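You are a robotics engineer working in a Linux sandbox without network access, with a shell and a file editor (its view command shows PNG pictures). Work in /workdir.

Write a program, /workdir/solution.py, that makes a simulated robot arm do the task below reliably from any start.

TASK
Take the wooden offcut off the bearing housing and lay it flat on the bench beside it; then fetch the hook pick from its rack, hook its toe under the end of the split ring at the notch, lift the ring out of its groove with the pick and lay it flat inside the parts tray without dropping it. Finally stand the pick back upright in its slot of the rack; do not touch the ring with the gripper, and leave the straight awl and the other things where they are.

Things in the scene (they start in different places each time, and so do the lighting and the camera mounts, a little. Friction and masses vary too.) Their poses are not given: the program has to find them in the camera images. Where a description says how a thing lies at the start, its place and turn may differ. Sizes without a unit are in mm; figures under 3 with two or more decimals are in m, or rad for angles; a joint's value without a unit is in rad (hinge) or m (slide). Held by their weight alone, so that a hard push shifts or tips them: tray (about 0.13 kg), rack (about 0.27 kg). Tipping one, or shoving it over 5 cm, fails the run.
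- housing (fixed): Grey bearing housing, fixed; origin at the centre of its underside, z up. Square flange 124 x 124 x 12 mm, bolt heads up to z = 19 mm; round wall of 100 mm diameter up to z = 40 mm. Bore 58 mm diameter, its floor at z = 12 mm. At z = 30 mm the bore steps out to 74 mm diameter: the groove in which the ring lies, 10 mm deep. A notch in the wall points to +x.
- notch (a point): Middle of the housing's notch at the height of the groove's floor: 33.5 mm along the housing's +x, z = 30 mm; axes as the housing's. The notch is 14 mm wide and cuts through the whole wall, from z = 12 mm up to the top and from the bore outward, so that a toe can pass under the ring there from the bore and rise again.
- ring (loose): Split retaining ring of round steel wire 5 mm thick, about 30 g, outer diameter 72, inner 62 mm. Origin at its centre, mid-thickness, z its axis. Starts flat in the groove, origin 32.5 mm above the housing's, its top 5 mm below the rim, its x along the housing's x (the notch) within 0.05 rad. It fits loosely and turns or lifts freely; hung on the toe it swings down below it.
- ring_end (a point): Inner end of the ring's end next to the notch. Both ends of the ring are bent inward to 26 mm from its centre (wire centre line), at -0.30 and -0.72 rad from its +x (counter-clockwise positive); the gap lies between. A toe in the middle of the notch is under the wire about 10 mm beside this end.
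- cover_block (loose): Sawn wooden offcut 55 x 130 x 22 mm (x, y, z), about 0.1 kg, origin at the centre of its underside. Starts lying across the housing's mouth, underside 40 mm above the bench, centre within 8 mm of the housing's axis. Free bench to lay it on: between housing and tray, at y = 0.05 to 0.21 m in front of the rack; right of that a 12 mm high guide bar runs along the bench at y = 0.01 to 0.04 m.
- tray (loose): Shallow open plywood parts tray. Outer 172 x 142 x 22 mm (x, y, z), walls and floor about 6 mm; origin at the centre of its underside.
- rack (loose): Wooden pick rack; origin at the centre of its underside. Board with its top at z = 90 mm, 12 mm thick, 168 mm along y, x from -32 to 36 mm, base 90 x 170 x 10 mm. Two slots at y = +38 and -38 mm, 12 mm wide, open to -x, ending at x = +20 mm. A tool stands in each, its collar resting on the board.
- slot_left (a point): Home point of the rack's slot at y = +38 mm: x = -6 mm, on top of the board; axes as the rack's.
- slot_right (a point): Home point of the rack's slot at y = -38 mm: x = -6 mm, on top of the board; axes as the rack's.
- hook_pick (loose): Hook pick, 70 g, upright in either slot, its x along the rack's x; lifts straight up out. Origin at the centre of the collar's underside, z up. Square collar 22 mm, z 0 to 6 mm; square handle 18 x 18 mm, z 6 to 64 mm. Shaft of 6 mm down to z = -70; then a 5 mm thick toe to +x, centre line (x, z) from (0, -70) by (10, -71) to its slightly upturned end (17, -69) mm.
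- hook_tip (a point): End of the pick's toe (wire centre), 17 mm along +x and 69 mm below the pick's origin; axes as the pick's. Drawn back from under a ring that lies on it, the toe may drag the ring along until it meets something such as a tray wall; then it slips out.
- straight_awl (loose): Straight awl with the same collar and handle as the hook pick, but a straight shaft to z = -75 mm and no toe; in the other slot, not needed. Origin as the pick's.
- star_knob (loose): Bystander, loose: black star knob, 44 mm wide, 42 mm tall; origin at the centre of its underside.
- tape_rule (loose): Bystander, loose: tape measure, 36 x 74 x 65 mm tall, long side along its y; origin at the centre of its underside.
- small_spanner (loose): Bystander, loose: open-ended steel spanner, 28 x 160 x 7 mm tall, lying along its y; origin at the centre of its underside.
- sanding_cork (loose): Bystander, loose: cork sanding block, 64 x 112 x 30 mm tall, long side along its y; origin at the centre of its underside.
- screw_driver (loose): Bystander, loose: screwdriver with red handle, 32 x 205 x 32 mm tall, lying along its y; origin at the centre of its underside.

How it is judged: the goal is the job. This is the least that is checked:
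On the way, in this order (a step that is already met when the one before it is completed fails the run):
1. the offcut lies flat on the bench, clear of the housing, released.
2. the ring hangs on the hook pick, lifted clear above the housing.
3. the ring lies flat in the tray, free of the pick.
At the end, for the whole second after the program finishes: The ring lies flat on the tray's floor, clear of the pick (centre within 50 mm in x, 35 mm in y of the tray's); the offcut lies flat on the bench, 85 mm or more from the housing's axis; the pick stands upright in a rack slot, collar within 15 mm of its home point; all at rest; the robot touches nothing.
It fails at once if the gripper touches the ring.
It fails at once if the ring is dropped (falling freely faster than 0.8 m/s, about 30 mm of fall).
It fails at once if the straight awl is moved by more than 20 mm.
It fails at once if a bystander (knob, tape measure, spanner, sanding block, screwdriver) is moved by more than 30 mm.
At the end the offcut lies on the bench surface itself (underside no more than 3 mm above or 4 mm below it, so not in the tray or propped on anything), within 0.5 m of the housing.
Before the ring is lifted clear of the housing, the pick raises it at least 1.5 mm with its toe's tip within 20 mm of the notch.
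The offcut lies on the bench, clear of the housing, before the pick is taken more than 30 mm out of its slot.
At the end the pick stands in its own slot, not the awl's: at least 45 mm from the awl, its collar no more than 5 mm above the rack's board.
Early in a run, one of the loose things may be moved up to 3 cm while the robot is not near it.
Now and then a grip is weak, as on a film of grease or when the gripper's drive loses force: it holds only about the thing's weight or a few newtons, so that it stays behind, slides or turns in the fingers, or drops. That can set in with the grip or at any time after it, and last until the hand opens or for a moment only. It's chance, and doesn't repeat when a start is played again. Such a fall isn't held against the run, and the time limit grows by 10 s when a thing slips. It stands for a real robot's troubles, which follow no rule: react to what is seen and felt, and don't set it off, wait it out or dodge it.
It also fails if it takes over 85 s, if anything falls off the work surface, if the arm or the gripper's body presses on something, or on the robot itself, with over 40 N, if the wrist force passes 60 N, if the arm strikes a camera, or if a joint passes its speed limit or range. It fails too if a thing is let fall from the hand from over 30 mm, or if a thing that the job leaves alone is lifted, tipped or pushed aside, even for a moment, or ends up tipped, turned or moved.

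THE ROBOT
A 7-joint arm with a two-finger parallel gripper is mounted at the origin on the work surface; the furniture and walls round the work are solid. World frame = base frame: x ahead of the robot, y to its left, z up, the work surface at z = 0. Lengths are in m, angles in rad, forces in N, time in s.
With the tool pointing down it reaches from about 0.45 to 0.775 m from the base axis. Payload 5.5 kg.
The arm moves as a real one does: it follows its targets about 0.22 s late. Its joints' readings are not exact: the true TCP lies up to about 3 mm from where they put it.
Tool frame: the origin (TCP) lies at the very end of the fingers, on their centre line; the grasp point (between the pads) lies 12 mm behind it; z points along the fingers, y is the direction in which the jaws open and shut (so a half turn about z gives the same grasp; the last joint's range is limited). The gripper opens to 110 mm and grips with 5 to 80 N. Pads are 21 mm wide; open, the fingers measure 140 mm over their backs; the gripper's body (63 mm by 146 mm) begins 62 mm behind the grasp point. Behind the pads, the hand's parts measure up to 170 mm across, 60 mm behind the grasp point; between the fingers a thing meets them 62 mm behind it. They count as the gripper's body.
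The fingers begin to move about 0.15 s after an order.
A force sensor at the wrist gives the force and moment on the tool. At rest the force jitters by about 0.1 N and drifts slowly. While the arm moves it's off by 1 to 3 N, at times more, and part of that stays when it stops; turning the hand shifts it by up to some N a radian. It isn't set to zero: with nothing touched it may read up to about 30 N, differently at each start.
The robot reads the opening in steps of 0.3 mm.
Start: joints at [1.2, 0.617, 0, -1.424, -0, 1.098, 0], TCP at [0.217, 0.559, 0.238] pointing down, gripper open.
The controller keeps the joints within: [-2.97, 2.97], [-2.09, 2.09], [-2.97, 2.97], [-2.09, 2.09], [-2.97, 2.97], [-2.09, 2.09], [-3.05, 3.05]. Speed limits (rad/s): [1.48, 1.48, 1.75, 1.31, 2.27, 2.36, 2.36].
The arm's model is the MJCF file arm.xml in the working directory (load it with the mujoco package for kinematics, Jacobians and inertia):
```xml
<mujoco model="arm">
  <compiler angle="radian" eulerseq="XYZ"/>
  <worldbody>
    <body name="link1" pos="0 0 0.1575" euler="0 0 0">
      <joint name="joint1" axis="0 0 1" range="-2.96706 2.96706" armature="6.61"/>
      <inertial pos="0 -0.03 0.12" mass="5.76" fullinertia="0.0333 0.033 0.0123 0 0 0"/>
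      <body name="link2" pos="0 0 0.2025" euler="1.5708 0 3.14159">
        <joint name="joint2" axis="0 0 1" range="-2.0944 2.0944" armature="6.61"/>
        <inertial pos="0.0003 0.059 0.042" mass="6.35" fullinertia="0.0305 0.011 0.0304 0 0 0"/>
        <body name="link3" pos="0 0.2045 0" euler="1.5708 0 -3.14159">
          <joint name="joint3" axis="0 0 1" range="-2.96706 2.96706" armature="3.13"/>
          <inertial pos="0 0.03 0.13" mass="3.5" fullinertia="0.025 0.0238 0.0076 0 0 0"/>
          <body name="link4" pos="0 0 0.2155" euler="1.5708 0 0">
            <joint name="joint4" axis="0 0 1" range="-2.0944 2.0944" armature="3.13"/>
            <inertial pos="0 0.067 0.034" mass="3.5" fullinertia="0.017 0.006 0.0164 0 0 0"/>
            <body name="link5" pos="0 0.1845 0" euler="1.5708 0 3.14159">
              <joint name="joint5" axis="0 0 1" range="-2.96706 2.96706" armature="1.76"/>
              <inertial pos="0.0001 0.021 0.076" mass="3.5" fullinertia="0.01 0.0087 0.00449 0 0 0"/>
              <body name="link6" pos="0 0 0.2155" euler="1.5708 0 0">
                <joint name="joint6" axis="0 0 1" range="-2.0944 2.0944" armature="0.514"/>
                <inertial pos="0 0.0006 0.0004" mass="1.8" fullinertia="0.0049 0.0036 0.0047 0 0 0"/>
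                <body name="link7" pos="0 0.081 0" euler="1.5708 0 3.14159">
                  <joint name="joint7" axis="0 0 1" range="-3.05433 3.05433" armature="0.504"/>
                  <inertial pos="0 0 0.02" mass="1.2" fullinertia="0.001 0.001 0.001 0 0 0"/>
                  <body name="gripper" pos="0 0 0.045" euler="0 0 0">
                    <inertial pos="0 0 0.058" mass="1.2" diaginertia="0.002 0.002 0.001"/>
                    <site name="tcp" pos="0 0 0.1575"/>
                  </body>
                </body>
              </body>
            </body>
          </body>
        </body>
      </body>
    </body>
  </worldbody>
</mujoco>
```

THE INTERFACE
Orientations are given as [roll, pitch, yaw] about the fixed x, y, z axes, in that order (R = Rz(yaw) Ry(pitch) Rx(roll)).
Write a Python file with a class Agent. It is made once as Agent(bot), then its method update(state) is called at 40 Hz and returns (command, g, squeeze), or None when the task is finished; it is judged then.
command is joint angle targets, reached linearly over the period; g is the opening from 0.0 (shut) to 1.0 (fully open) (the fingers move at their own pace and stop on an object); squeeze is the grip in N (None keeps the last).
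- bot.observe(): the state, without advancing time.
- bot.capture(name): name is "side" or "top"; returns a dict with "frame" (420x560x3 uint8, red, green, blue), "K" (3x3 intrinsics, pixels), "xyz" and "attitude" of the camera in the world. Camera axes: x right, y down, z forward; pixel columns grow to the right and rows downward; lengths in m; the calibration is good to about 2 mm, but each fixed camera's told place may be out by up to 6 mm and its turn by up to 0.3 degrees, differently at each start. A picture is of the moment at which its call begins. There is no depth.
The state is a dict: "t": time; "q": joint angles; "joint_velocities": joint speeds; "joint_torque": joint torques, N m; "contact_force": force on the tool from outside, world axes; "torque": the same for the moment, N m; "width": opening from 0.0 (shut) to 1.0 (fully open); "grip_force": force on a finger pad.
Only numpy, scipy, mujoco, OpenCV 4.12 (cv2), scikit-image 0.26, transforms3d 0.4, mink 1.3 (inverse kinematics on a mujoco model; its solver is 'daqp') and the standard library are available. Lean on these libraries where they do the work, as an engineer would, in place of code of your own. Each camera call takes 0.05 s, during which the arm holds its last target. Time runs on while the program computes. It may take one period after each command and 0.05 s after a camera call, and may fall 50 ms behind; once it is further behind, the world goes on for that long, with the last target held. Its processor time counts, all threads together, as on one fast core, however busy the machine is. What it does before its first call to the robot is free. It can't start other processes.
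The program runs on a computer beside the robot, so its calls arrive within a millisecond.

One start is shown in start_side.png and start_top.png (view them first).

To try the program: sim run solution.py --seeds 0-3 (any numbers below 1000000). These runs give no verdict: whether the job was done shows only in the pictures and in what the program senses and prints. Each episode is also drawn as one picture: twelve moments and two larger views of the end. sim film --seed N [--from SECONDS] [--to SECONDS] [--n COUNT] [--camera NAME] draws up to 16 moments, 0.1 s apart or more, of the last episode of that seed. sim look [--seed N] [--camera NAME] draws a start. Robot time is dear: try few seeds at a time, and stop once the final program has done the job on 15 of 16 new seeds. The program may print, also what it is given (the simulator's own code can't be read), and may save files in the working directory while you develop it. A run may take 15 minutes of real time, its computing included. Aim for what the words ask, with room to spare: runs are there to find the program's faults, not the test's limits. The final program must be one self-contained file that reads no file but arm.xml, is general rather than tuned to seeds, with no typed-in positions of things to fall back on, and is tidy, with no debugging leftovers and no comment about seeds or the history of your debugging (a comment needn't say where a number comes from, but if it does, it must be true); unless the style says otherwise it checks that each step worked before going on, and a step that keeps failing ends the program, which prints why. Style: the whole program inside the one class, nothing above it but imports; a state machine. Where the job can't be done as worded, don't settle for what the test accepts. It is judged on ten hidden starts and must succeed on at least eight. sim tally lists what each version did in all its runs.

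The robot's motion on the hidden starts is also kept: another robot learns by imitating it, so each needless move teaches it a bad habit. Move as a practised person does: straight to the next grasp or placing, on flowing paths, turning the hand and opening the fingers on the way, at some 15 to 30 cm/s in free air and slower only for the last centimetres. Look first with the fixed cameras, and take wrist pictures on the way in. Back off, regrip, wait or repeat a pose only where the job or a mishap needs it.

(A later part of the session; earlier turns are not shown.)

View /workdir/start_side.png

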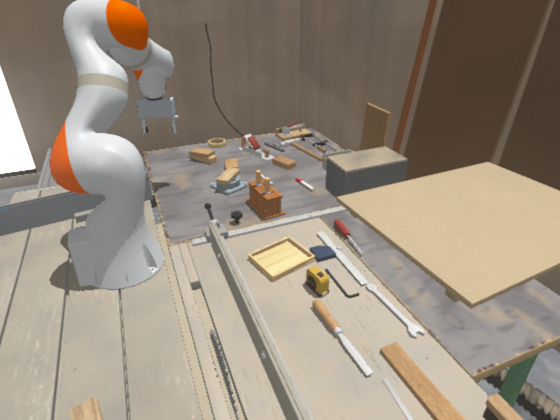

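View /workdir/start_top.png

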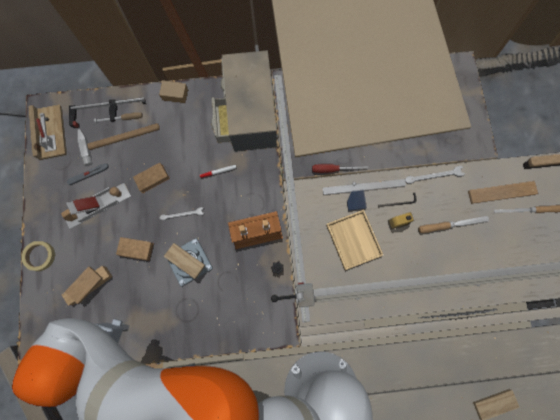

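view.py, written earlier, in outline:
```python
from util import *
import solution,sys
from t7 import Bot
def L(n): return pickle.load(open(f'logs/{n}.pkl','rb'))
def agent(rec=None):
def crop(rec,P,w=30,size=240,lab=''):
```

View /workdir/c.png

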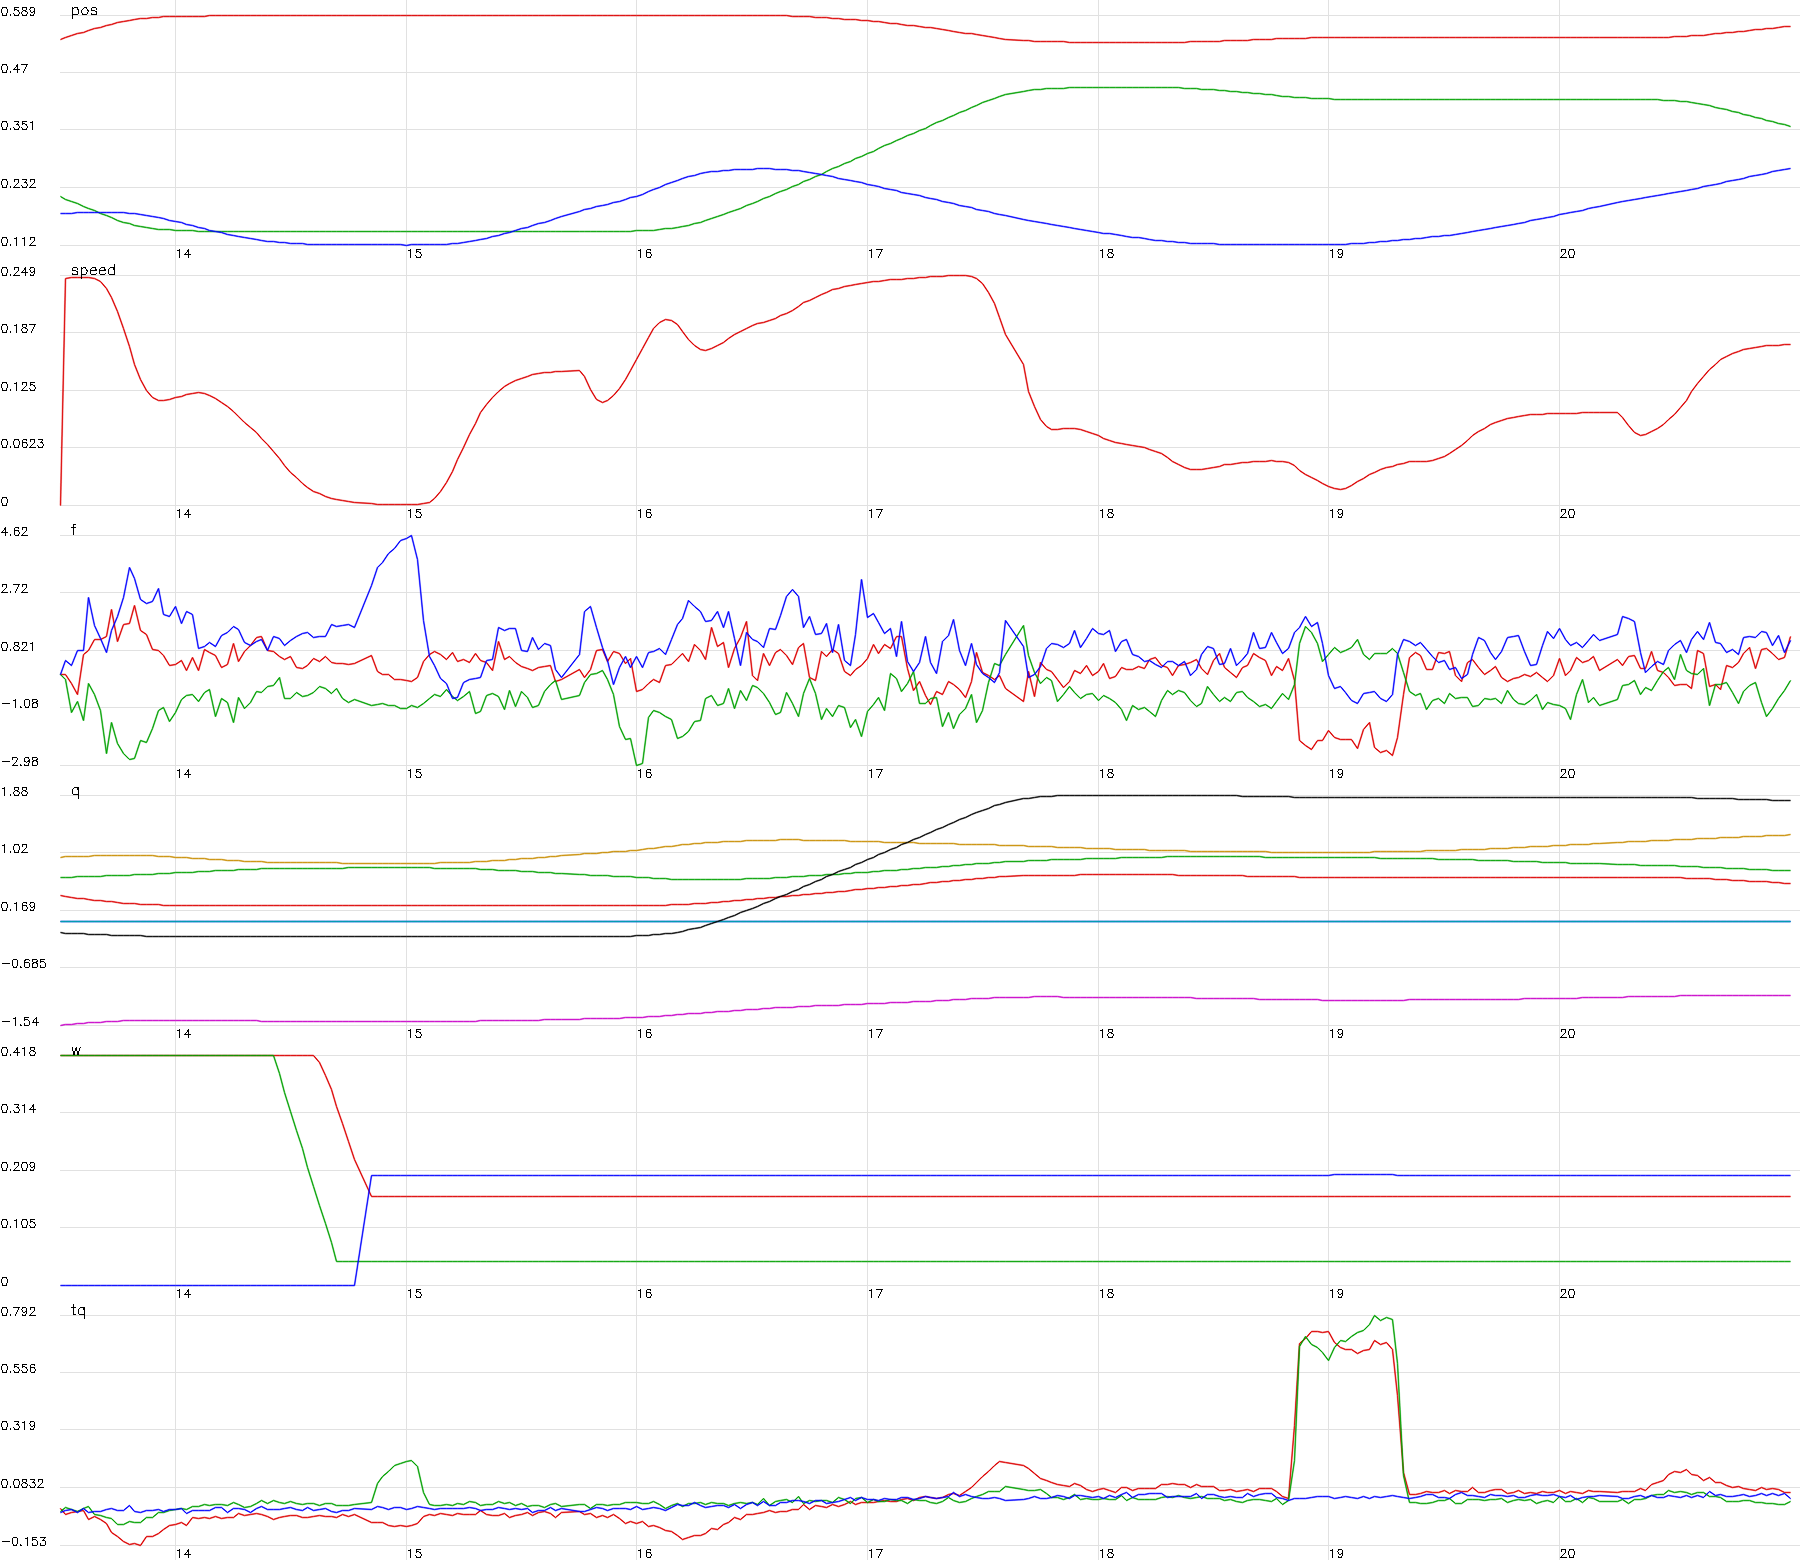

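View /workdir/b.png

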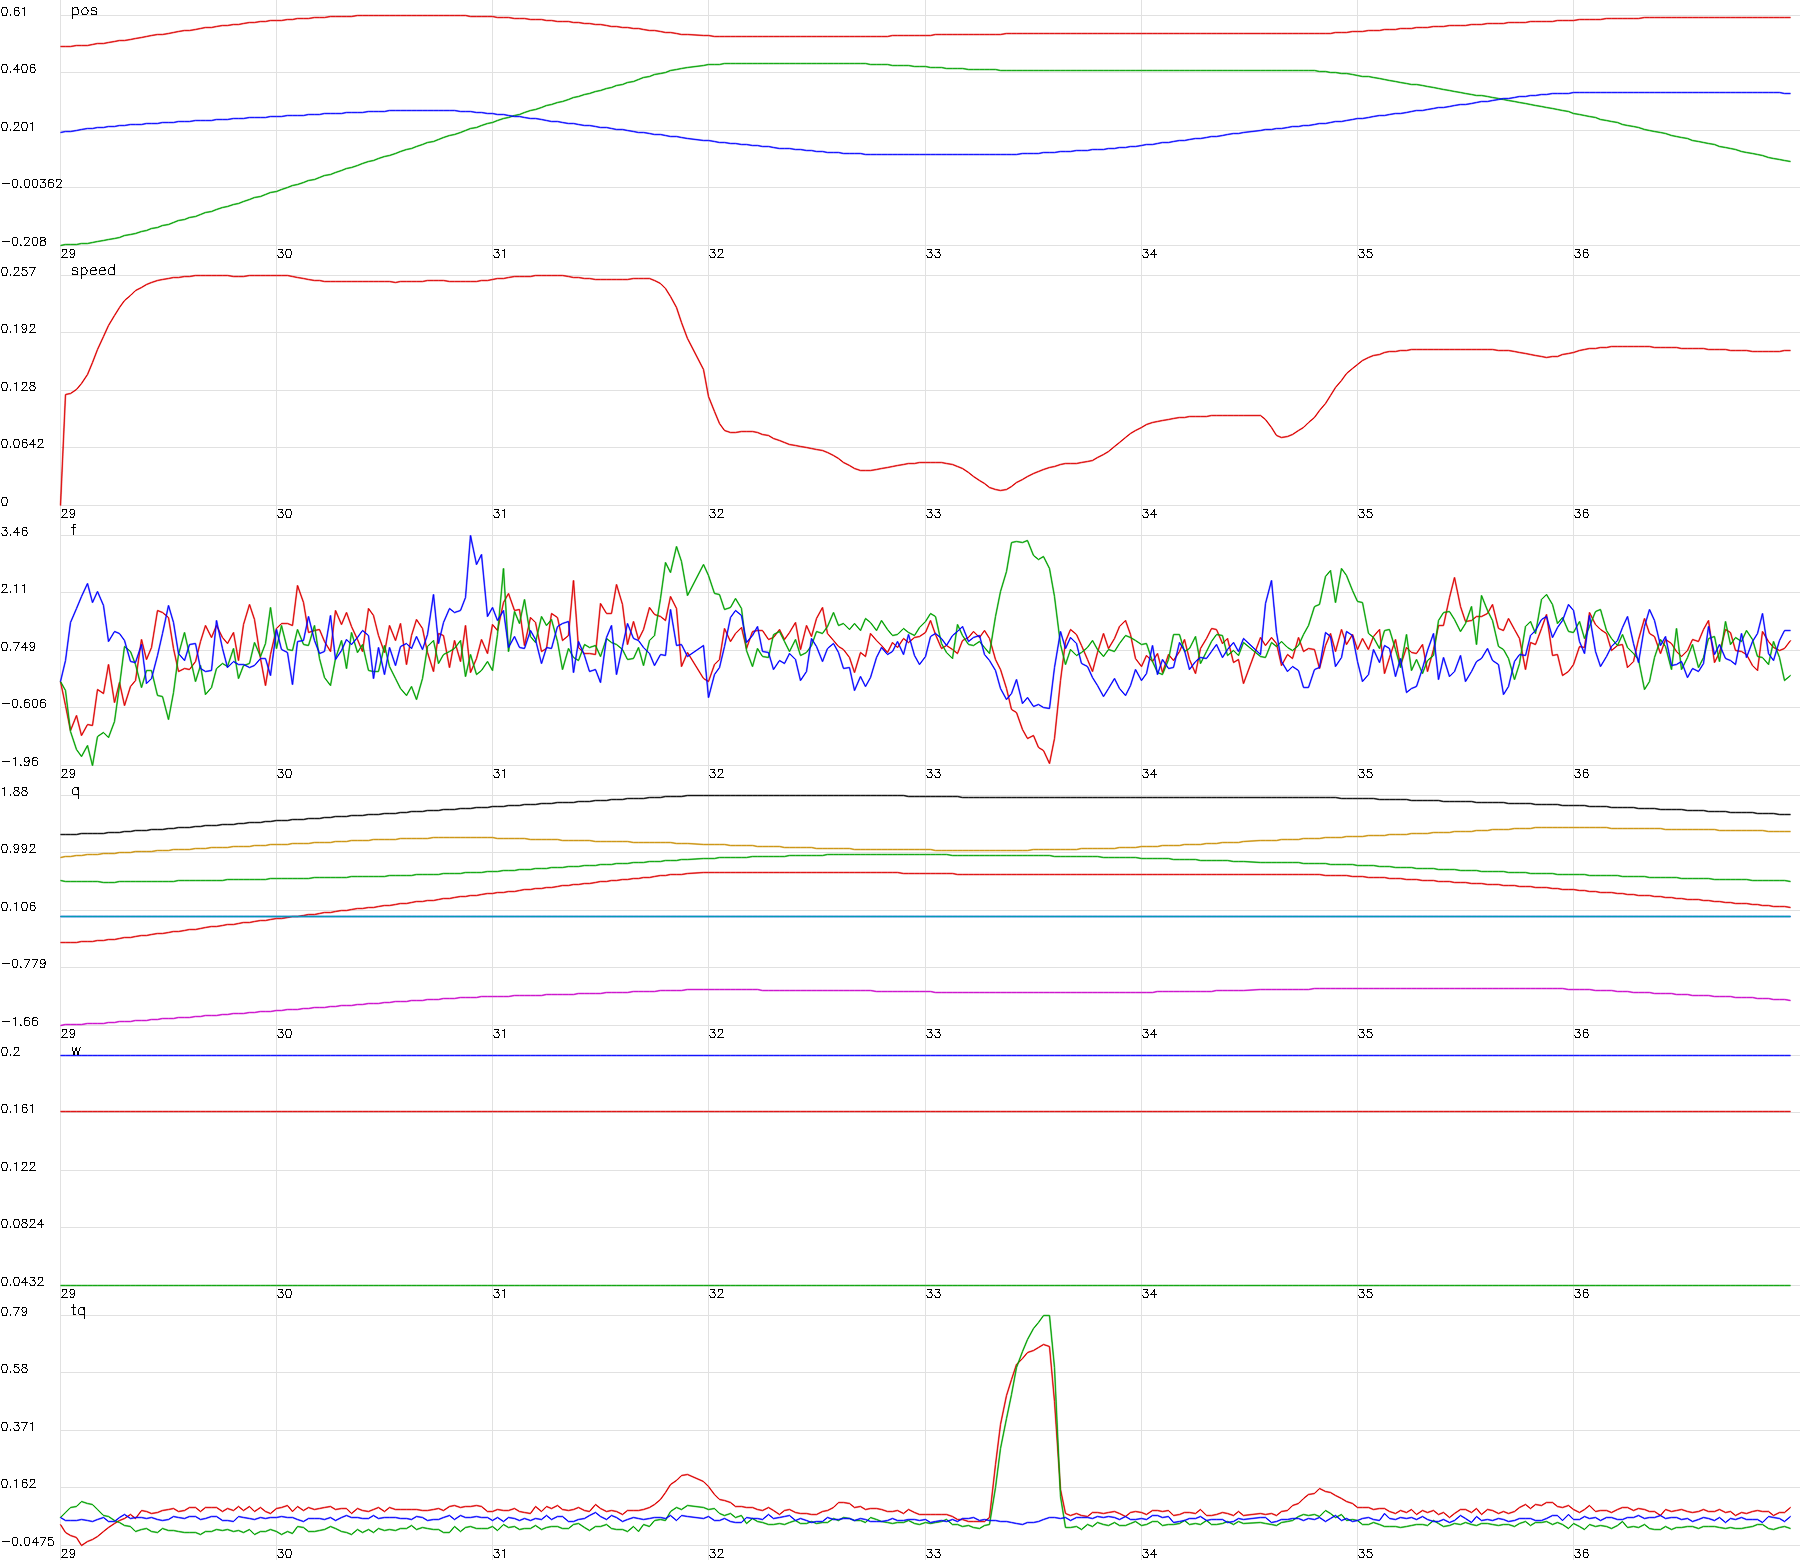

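```bash
cd /workdir && cat > t17.py <<'E'
from view import *
np.set_printoptions(precision=1,suppress=True,linewidth=200)
def over(rec,w=16,S=320):
    a=agent(rec);v=a.make_view(*rec[:3]);T=a.hand(a.x,v['kin']);c=a.project(v,T[:3,3]).astype(int);z=S//(2*w)
    im=cv2.resize(rec[1]['frame'][c[1]-w:c[1]+w,c[0]-w:c[0]+w],None,fx=z,fy=z,interpolation=cv2.INTER_CUBIC);im=np.clip(im*1.3,0,255).astype('u1')
    h=rec[2]['width']*.055
    for b in [(-.0105,.0105,h,h+.015,-.06,0),(-.0105,.0105,-h-.015,-h,-.06,0)]:
        for p in a.project(v,a.apply(T,a.outline(v,T,[b])[0][::2])):cv2.circle(im,tuple(np.round((p-c+w+.5)*z-.5).astype(int)),1,(255,0,0),-1)
    cv2.putText(im,'%.1f %s'%(rec[2]['t'],rec[5]),(3,14),0,.5,(255,255,0),1)
    return im
R=[]
for n in sys.argv[1:]:
    log,shots,x,slot=L(n)
    S=[r for r in shots if r[0]=='side']
    R+=[over(r) for r in [S[2],S[3],S[5],S[7],S[8],[r for r in S if r[5]=='hook_ring'][0]]]
save('a.png',grid(R,6))
E
python t17.py 55058 32585 40179 50555 12914 53337
```

View /workdir/a.png

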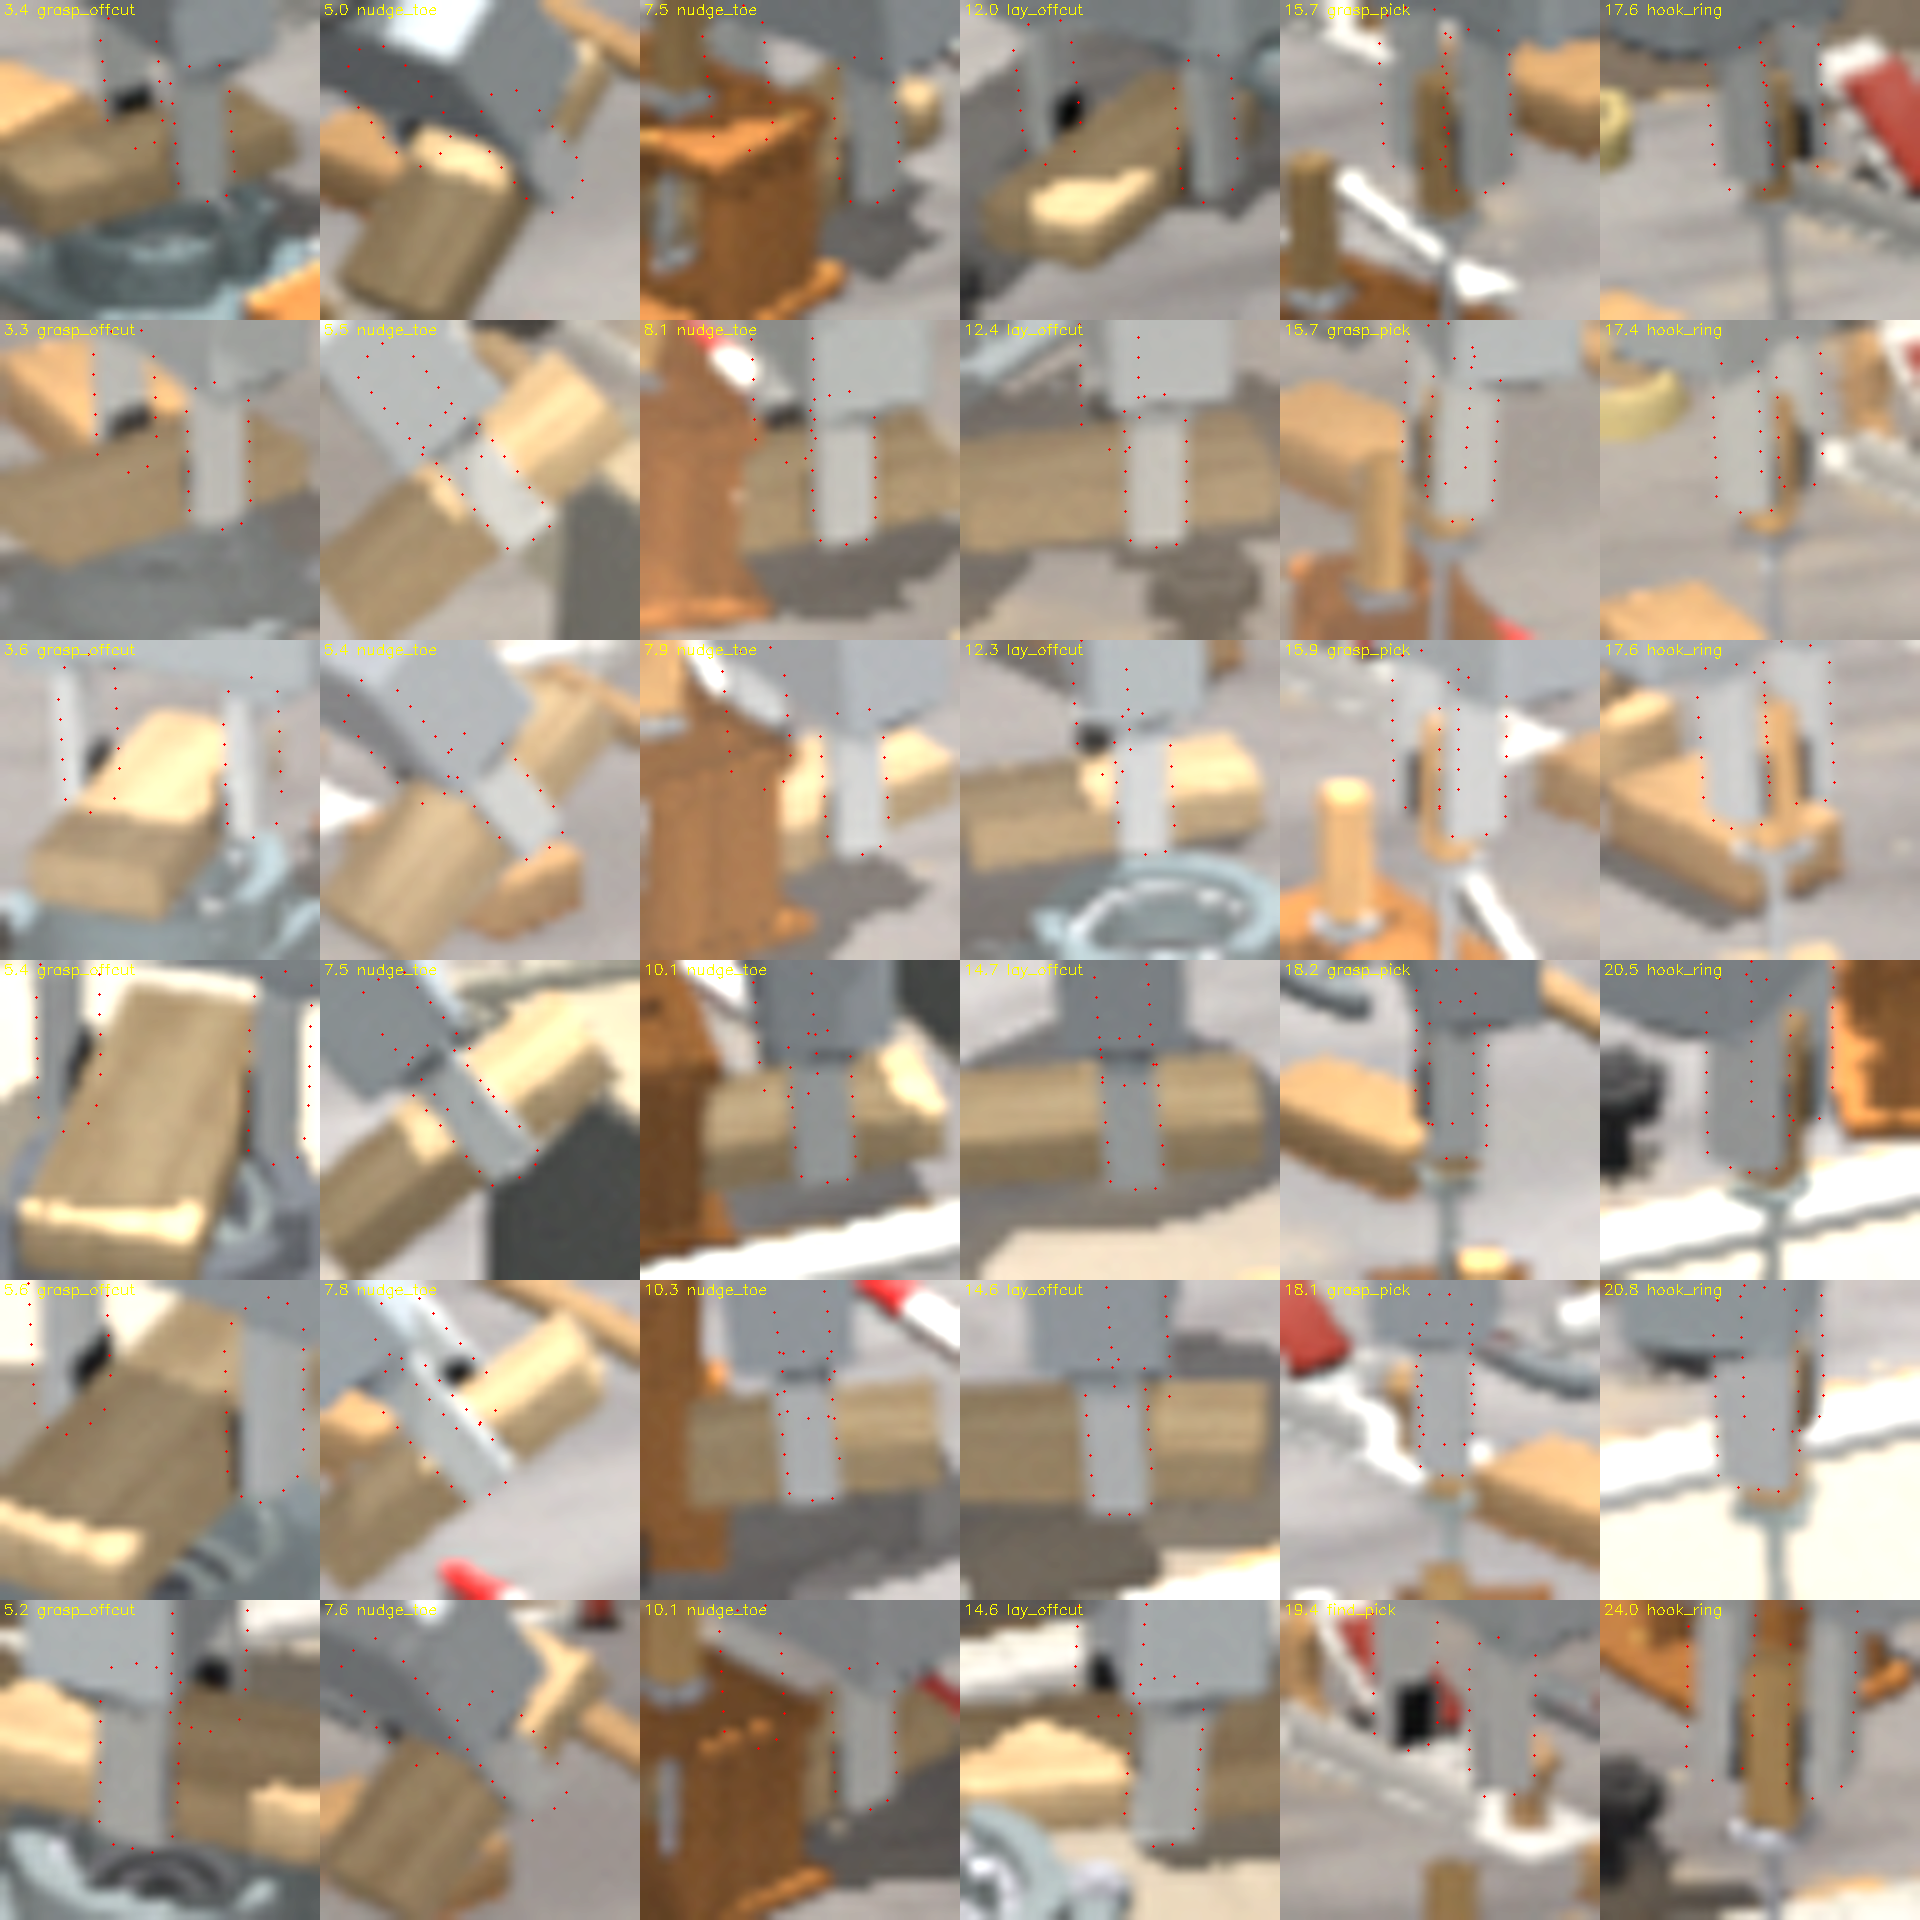

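```bash
cd /workdir && cat > t18.py <<'E'
from view import *
def over(rec,w=28,S=616):
    a=agent(rec);v=a.make_view(*rec[:3]);T=a.hand(a.x,v['kin']);c=a.project(v,T[:3,3]-[0,0,.04]).astype(int);z=S//(2*w)
    im=cv2.resize(rec[1]['frame'][c[1]-w:c[1]+w,c[0]-w:c[0]+w],None,fx=z,fy=z,interpolation=cv2.INTER_CUBIC);im=np.clip((im-30.)*1.6,0,255).astype('u1')
    h=rec[2]['width']*.055
    def dots(P,col):
        for p in a.project(v,P):cv2.circle(im,tuple(np.round((p-c+w+.5)*z-.5).astype(int)),1,col,-1)
    for b in [(-.0105,.0105,h,h+.013,-.06,0),(-.0105,.0105,-h-.013,-h,-.06,0),(-.0315,.0315,-.073,.073,-.15,-.074)]:
        dots(a.apply(T,a.outline(v,T,[b])[0]),(255,0,0))
    H=a.place_of('housing')
    dots(a.apply(H,a.circle(.05,.04,np.linspace(0,6.28,60))),(255,255,0));dots(a.apply(H,a.outline(v,H,a.SHAPES['housing'])[0]),(255,255,0))
    P=a.place_of('held',kin=v['kin'])
    if a.held=='pick': dots(a.apply(P,a.outline(v,P,[(-.009,.009,-.009,.009,.006,.02),(-.003,.003,-.003,.003,-.073,0)])[0]),(0,255,0))
    cv2.putText(im,'%.1f %s'%(rec[2]['t'],rec[5]),(3,14),0,.5,(255,255,0),1)
    return im
R=[]
for n in sys.argv[1:]:
    log,shots,x,slot=L(n)
    S=[r for r in shots if r[0]=='side']
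    R+=[over(r) for r in [S[2]]+[r for r in S if r[5]=='hook_ring'][:2]]
save('a.png',grid(R,3))
E
python t18.py 55058 32585
```

View /workdir/a.png

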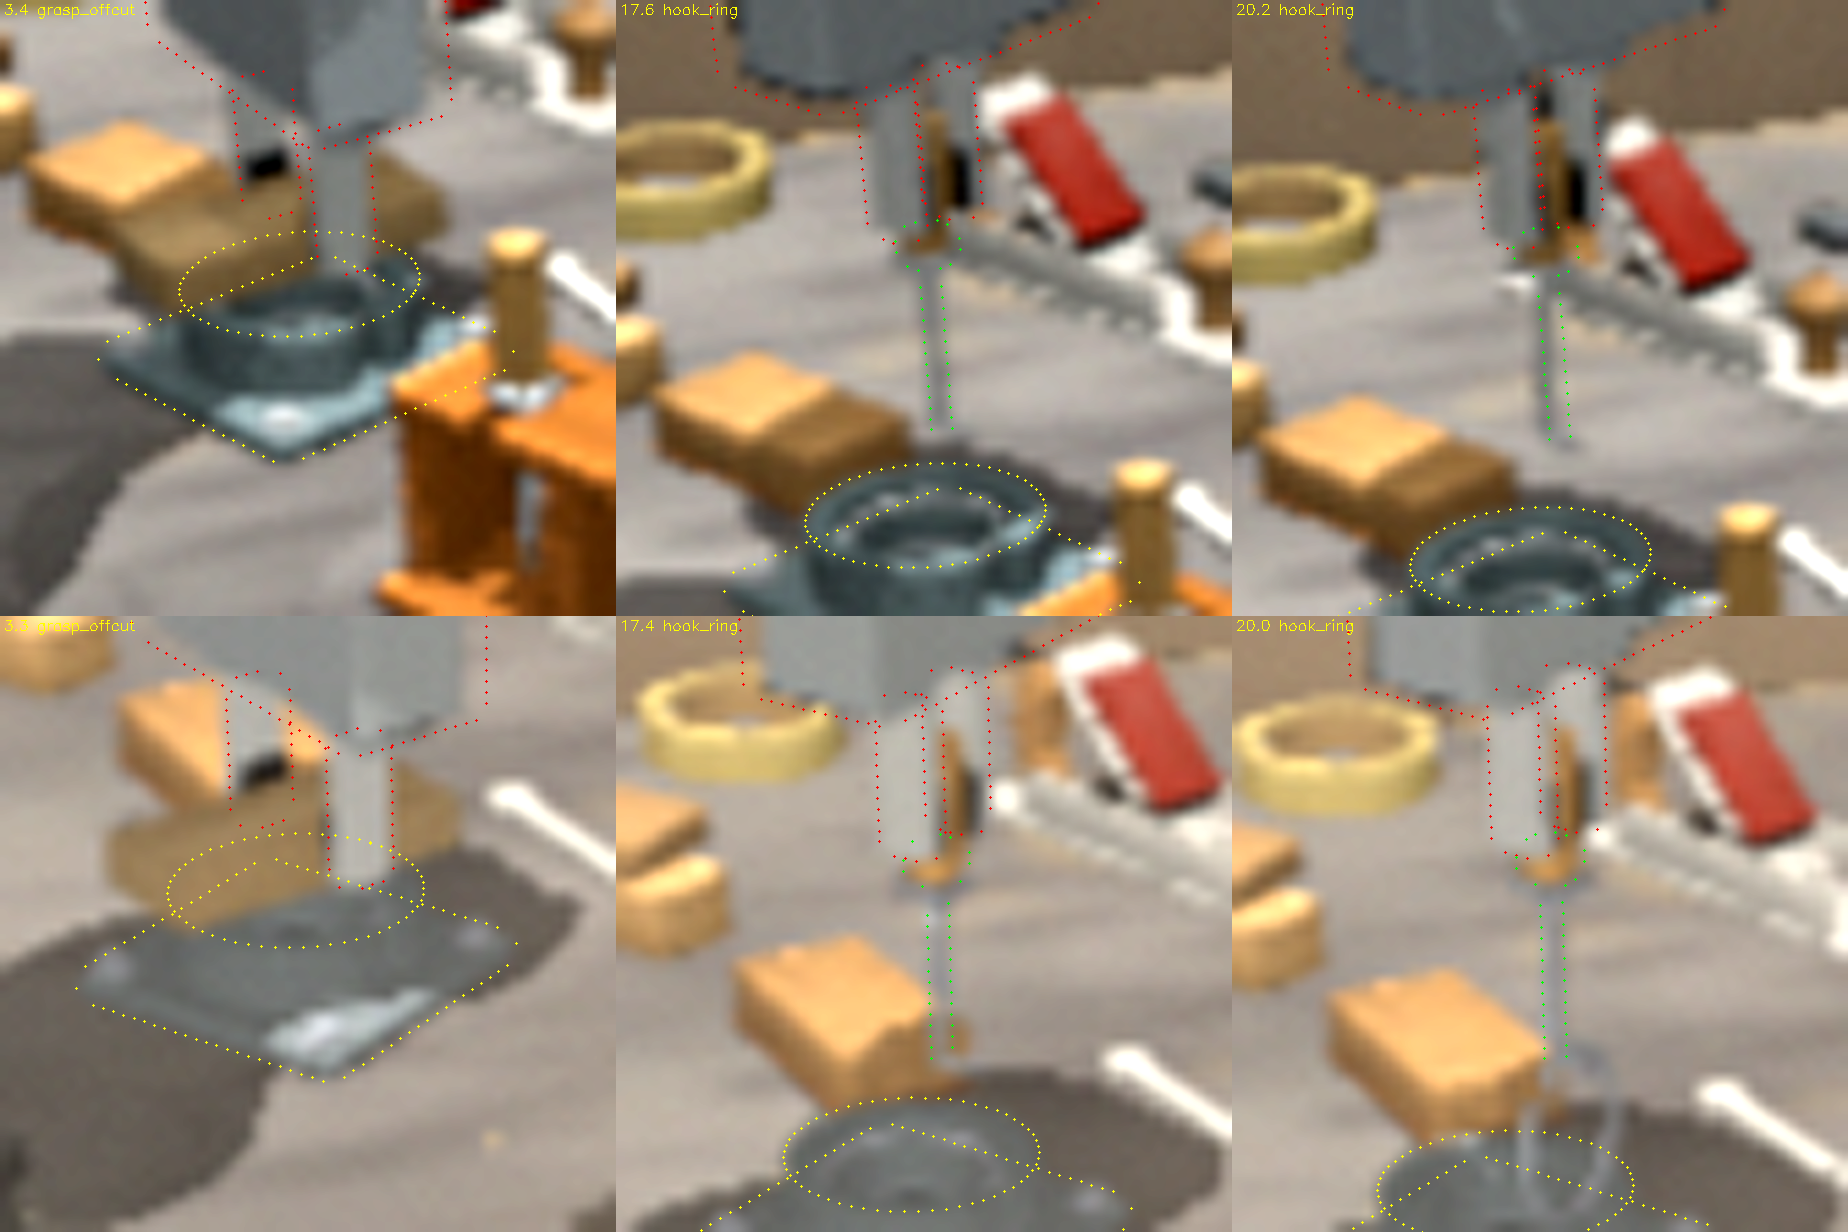

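```bash
cd /workdir && cat > probe_tail.py <<'E'

_B2 = Agent
class Agent(_B2):
    def hook_ring(self):
        quarter, aside = self.notch_guesses()[0]
        notch = self.place_of("housing") @ self.frame(turn=(0, 0, quarter * np.pi / 2))
        heel = lambda x, y, z: self.hand_for(notch @ self.frame(np.array((x, y, z)) / 1e3 - self.HEEL))
        where = lambda: self.apply(np.linalg.inv(notch) @ self.place_of("held", kin=self.kinematics(self.state["q"])), self.HEEL) * 1e3
        self.squeeze = 80
        yield from self.travel(heel(-3, 0, 75))
        yield from self.go(heel(-3, 0, 45), .1)
        yield from self.go(heel(-3, 0, 22), .05)
        yield from self.wait(.6)
        self.look('side')
        def probe(a, b, lab):
            yield from self.go(heel(*a), .04)
            yield from self.wait(.5)
            calm = np.median(list(self.wrenches)[-6:], 0)
            g = self.go(heel(*b), .012); first = None
            for _ in itertools.chain(g, self.wait(.5)):
                yield
                d = self.wrenches[-1] - calm
                if np.linalg.norm(d[3:]) > .15 or d[2] > 2.5:
                    print(lab, 'contact at', where().round(1), 'F', (notch[:3, :3].T @ d[:3]).round(1), 'M', (notch[:3, :3].T @ d[3:]).round(2)); self.halt(); break
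            else: print(lab, 'free to', where().round(1))
            yield from self.go(heel(*a), .04)
        yield from probe((-3, 0, 21), (-3, 0, 9), 'floor (15.5)')
        yield from probe((-15, 0, 22), (-38, 0, 22), '-x (-26)')
        yield from probe((-8, 14, 22), (-8, 34, 22), '+y (24.7)')
        yield from probe((-8, -14, 22), (-8, -34, 22), '-y (-24.7)')
        for y in (1, -3, -7, -11, 5, 9):
            yield from probe((0, y, 21), (25, y, 21), '+x y=%d' % y)
        yield from self.go(heel(-3, 0, 22), .05)
        yield from self.go(heel(-3, 0, 75), .05)
        return None
E
cat solution.py devtail.py probe_tail.py > dev.py; sim run dev.py --seeds 15
```

```text
seed 15: ran (55.85 s)
  peaks (forces smoothed over 0.04 s; joint_speed as a share of its limit): {'wrist_N': 2.88, 'joint_speed': 0.62}
  printed:
    LOG 55058
    floor (15.5) contact at [-3.   0.  15.3] F [-0.4  0.3  3.3] M [-0.09  0.04 -0.02]
    -x (-26) free to [-37.8  -0.   22. ]
    +y (24.7) contact at [-8.  19.3 21.9] F [-0.3 -1.2  0.2] M [-0.21 -0.   -0.01]
    -y (-24.7) contact at [ -8. -31.  22.] F [-0.   1.2 -0.3] M [0.3  0.03 0.02]
    +x y=1 free to [24.8  1.  21. ]
    +x y=-3 free to [24.9 -3.  21. ]
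    +x y=-7 free to [24.9 -7.  21. ]
    +x y=-11 free to [ 24.9 -11.   21. ]
    +x y=5 free to [24.9  5.  21. ]
    +x y=9 free to [24.9  9.  21. ]
    [0.0 grasp_offcut]; [3.4 nudge_toe]; 5.0 offcut_slip=0.0025; 7.5 handle_nod=0.14; 7.5 rack_shift=0.0; 7.5 follow(side tray)=True; 9.1 offcut_slip=0.0016; [9.1 lay_offcut]; [12.3 grasp_pick]; 15.7 notch_guesses=3/0 3/0.005 3/-0.005; [15.7 hook_ring]
seed 15 drawn, picture: /workdir/pics/film_37_15.png
1 run
```

```bash
cd /workdir && python -c "
from view import *
forces('55058','c.png',17,60)
"
```

View /workdir/c.png

View /workdir/pics/film_37_15.png

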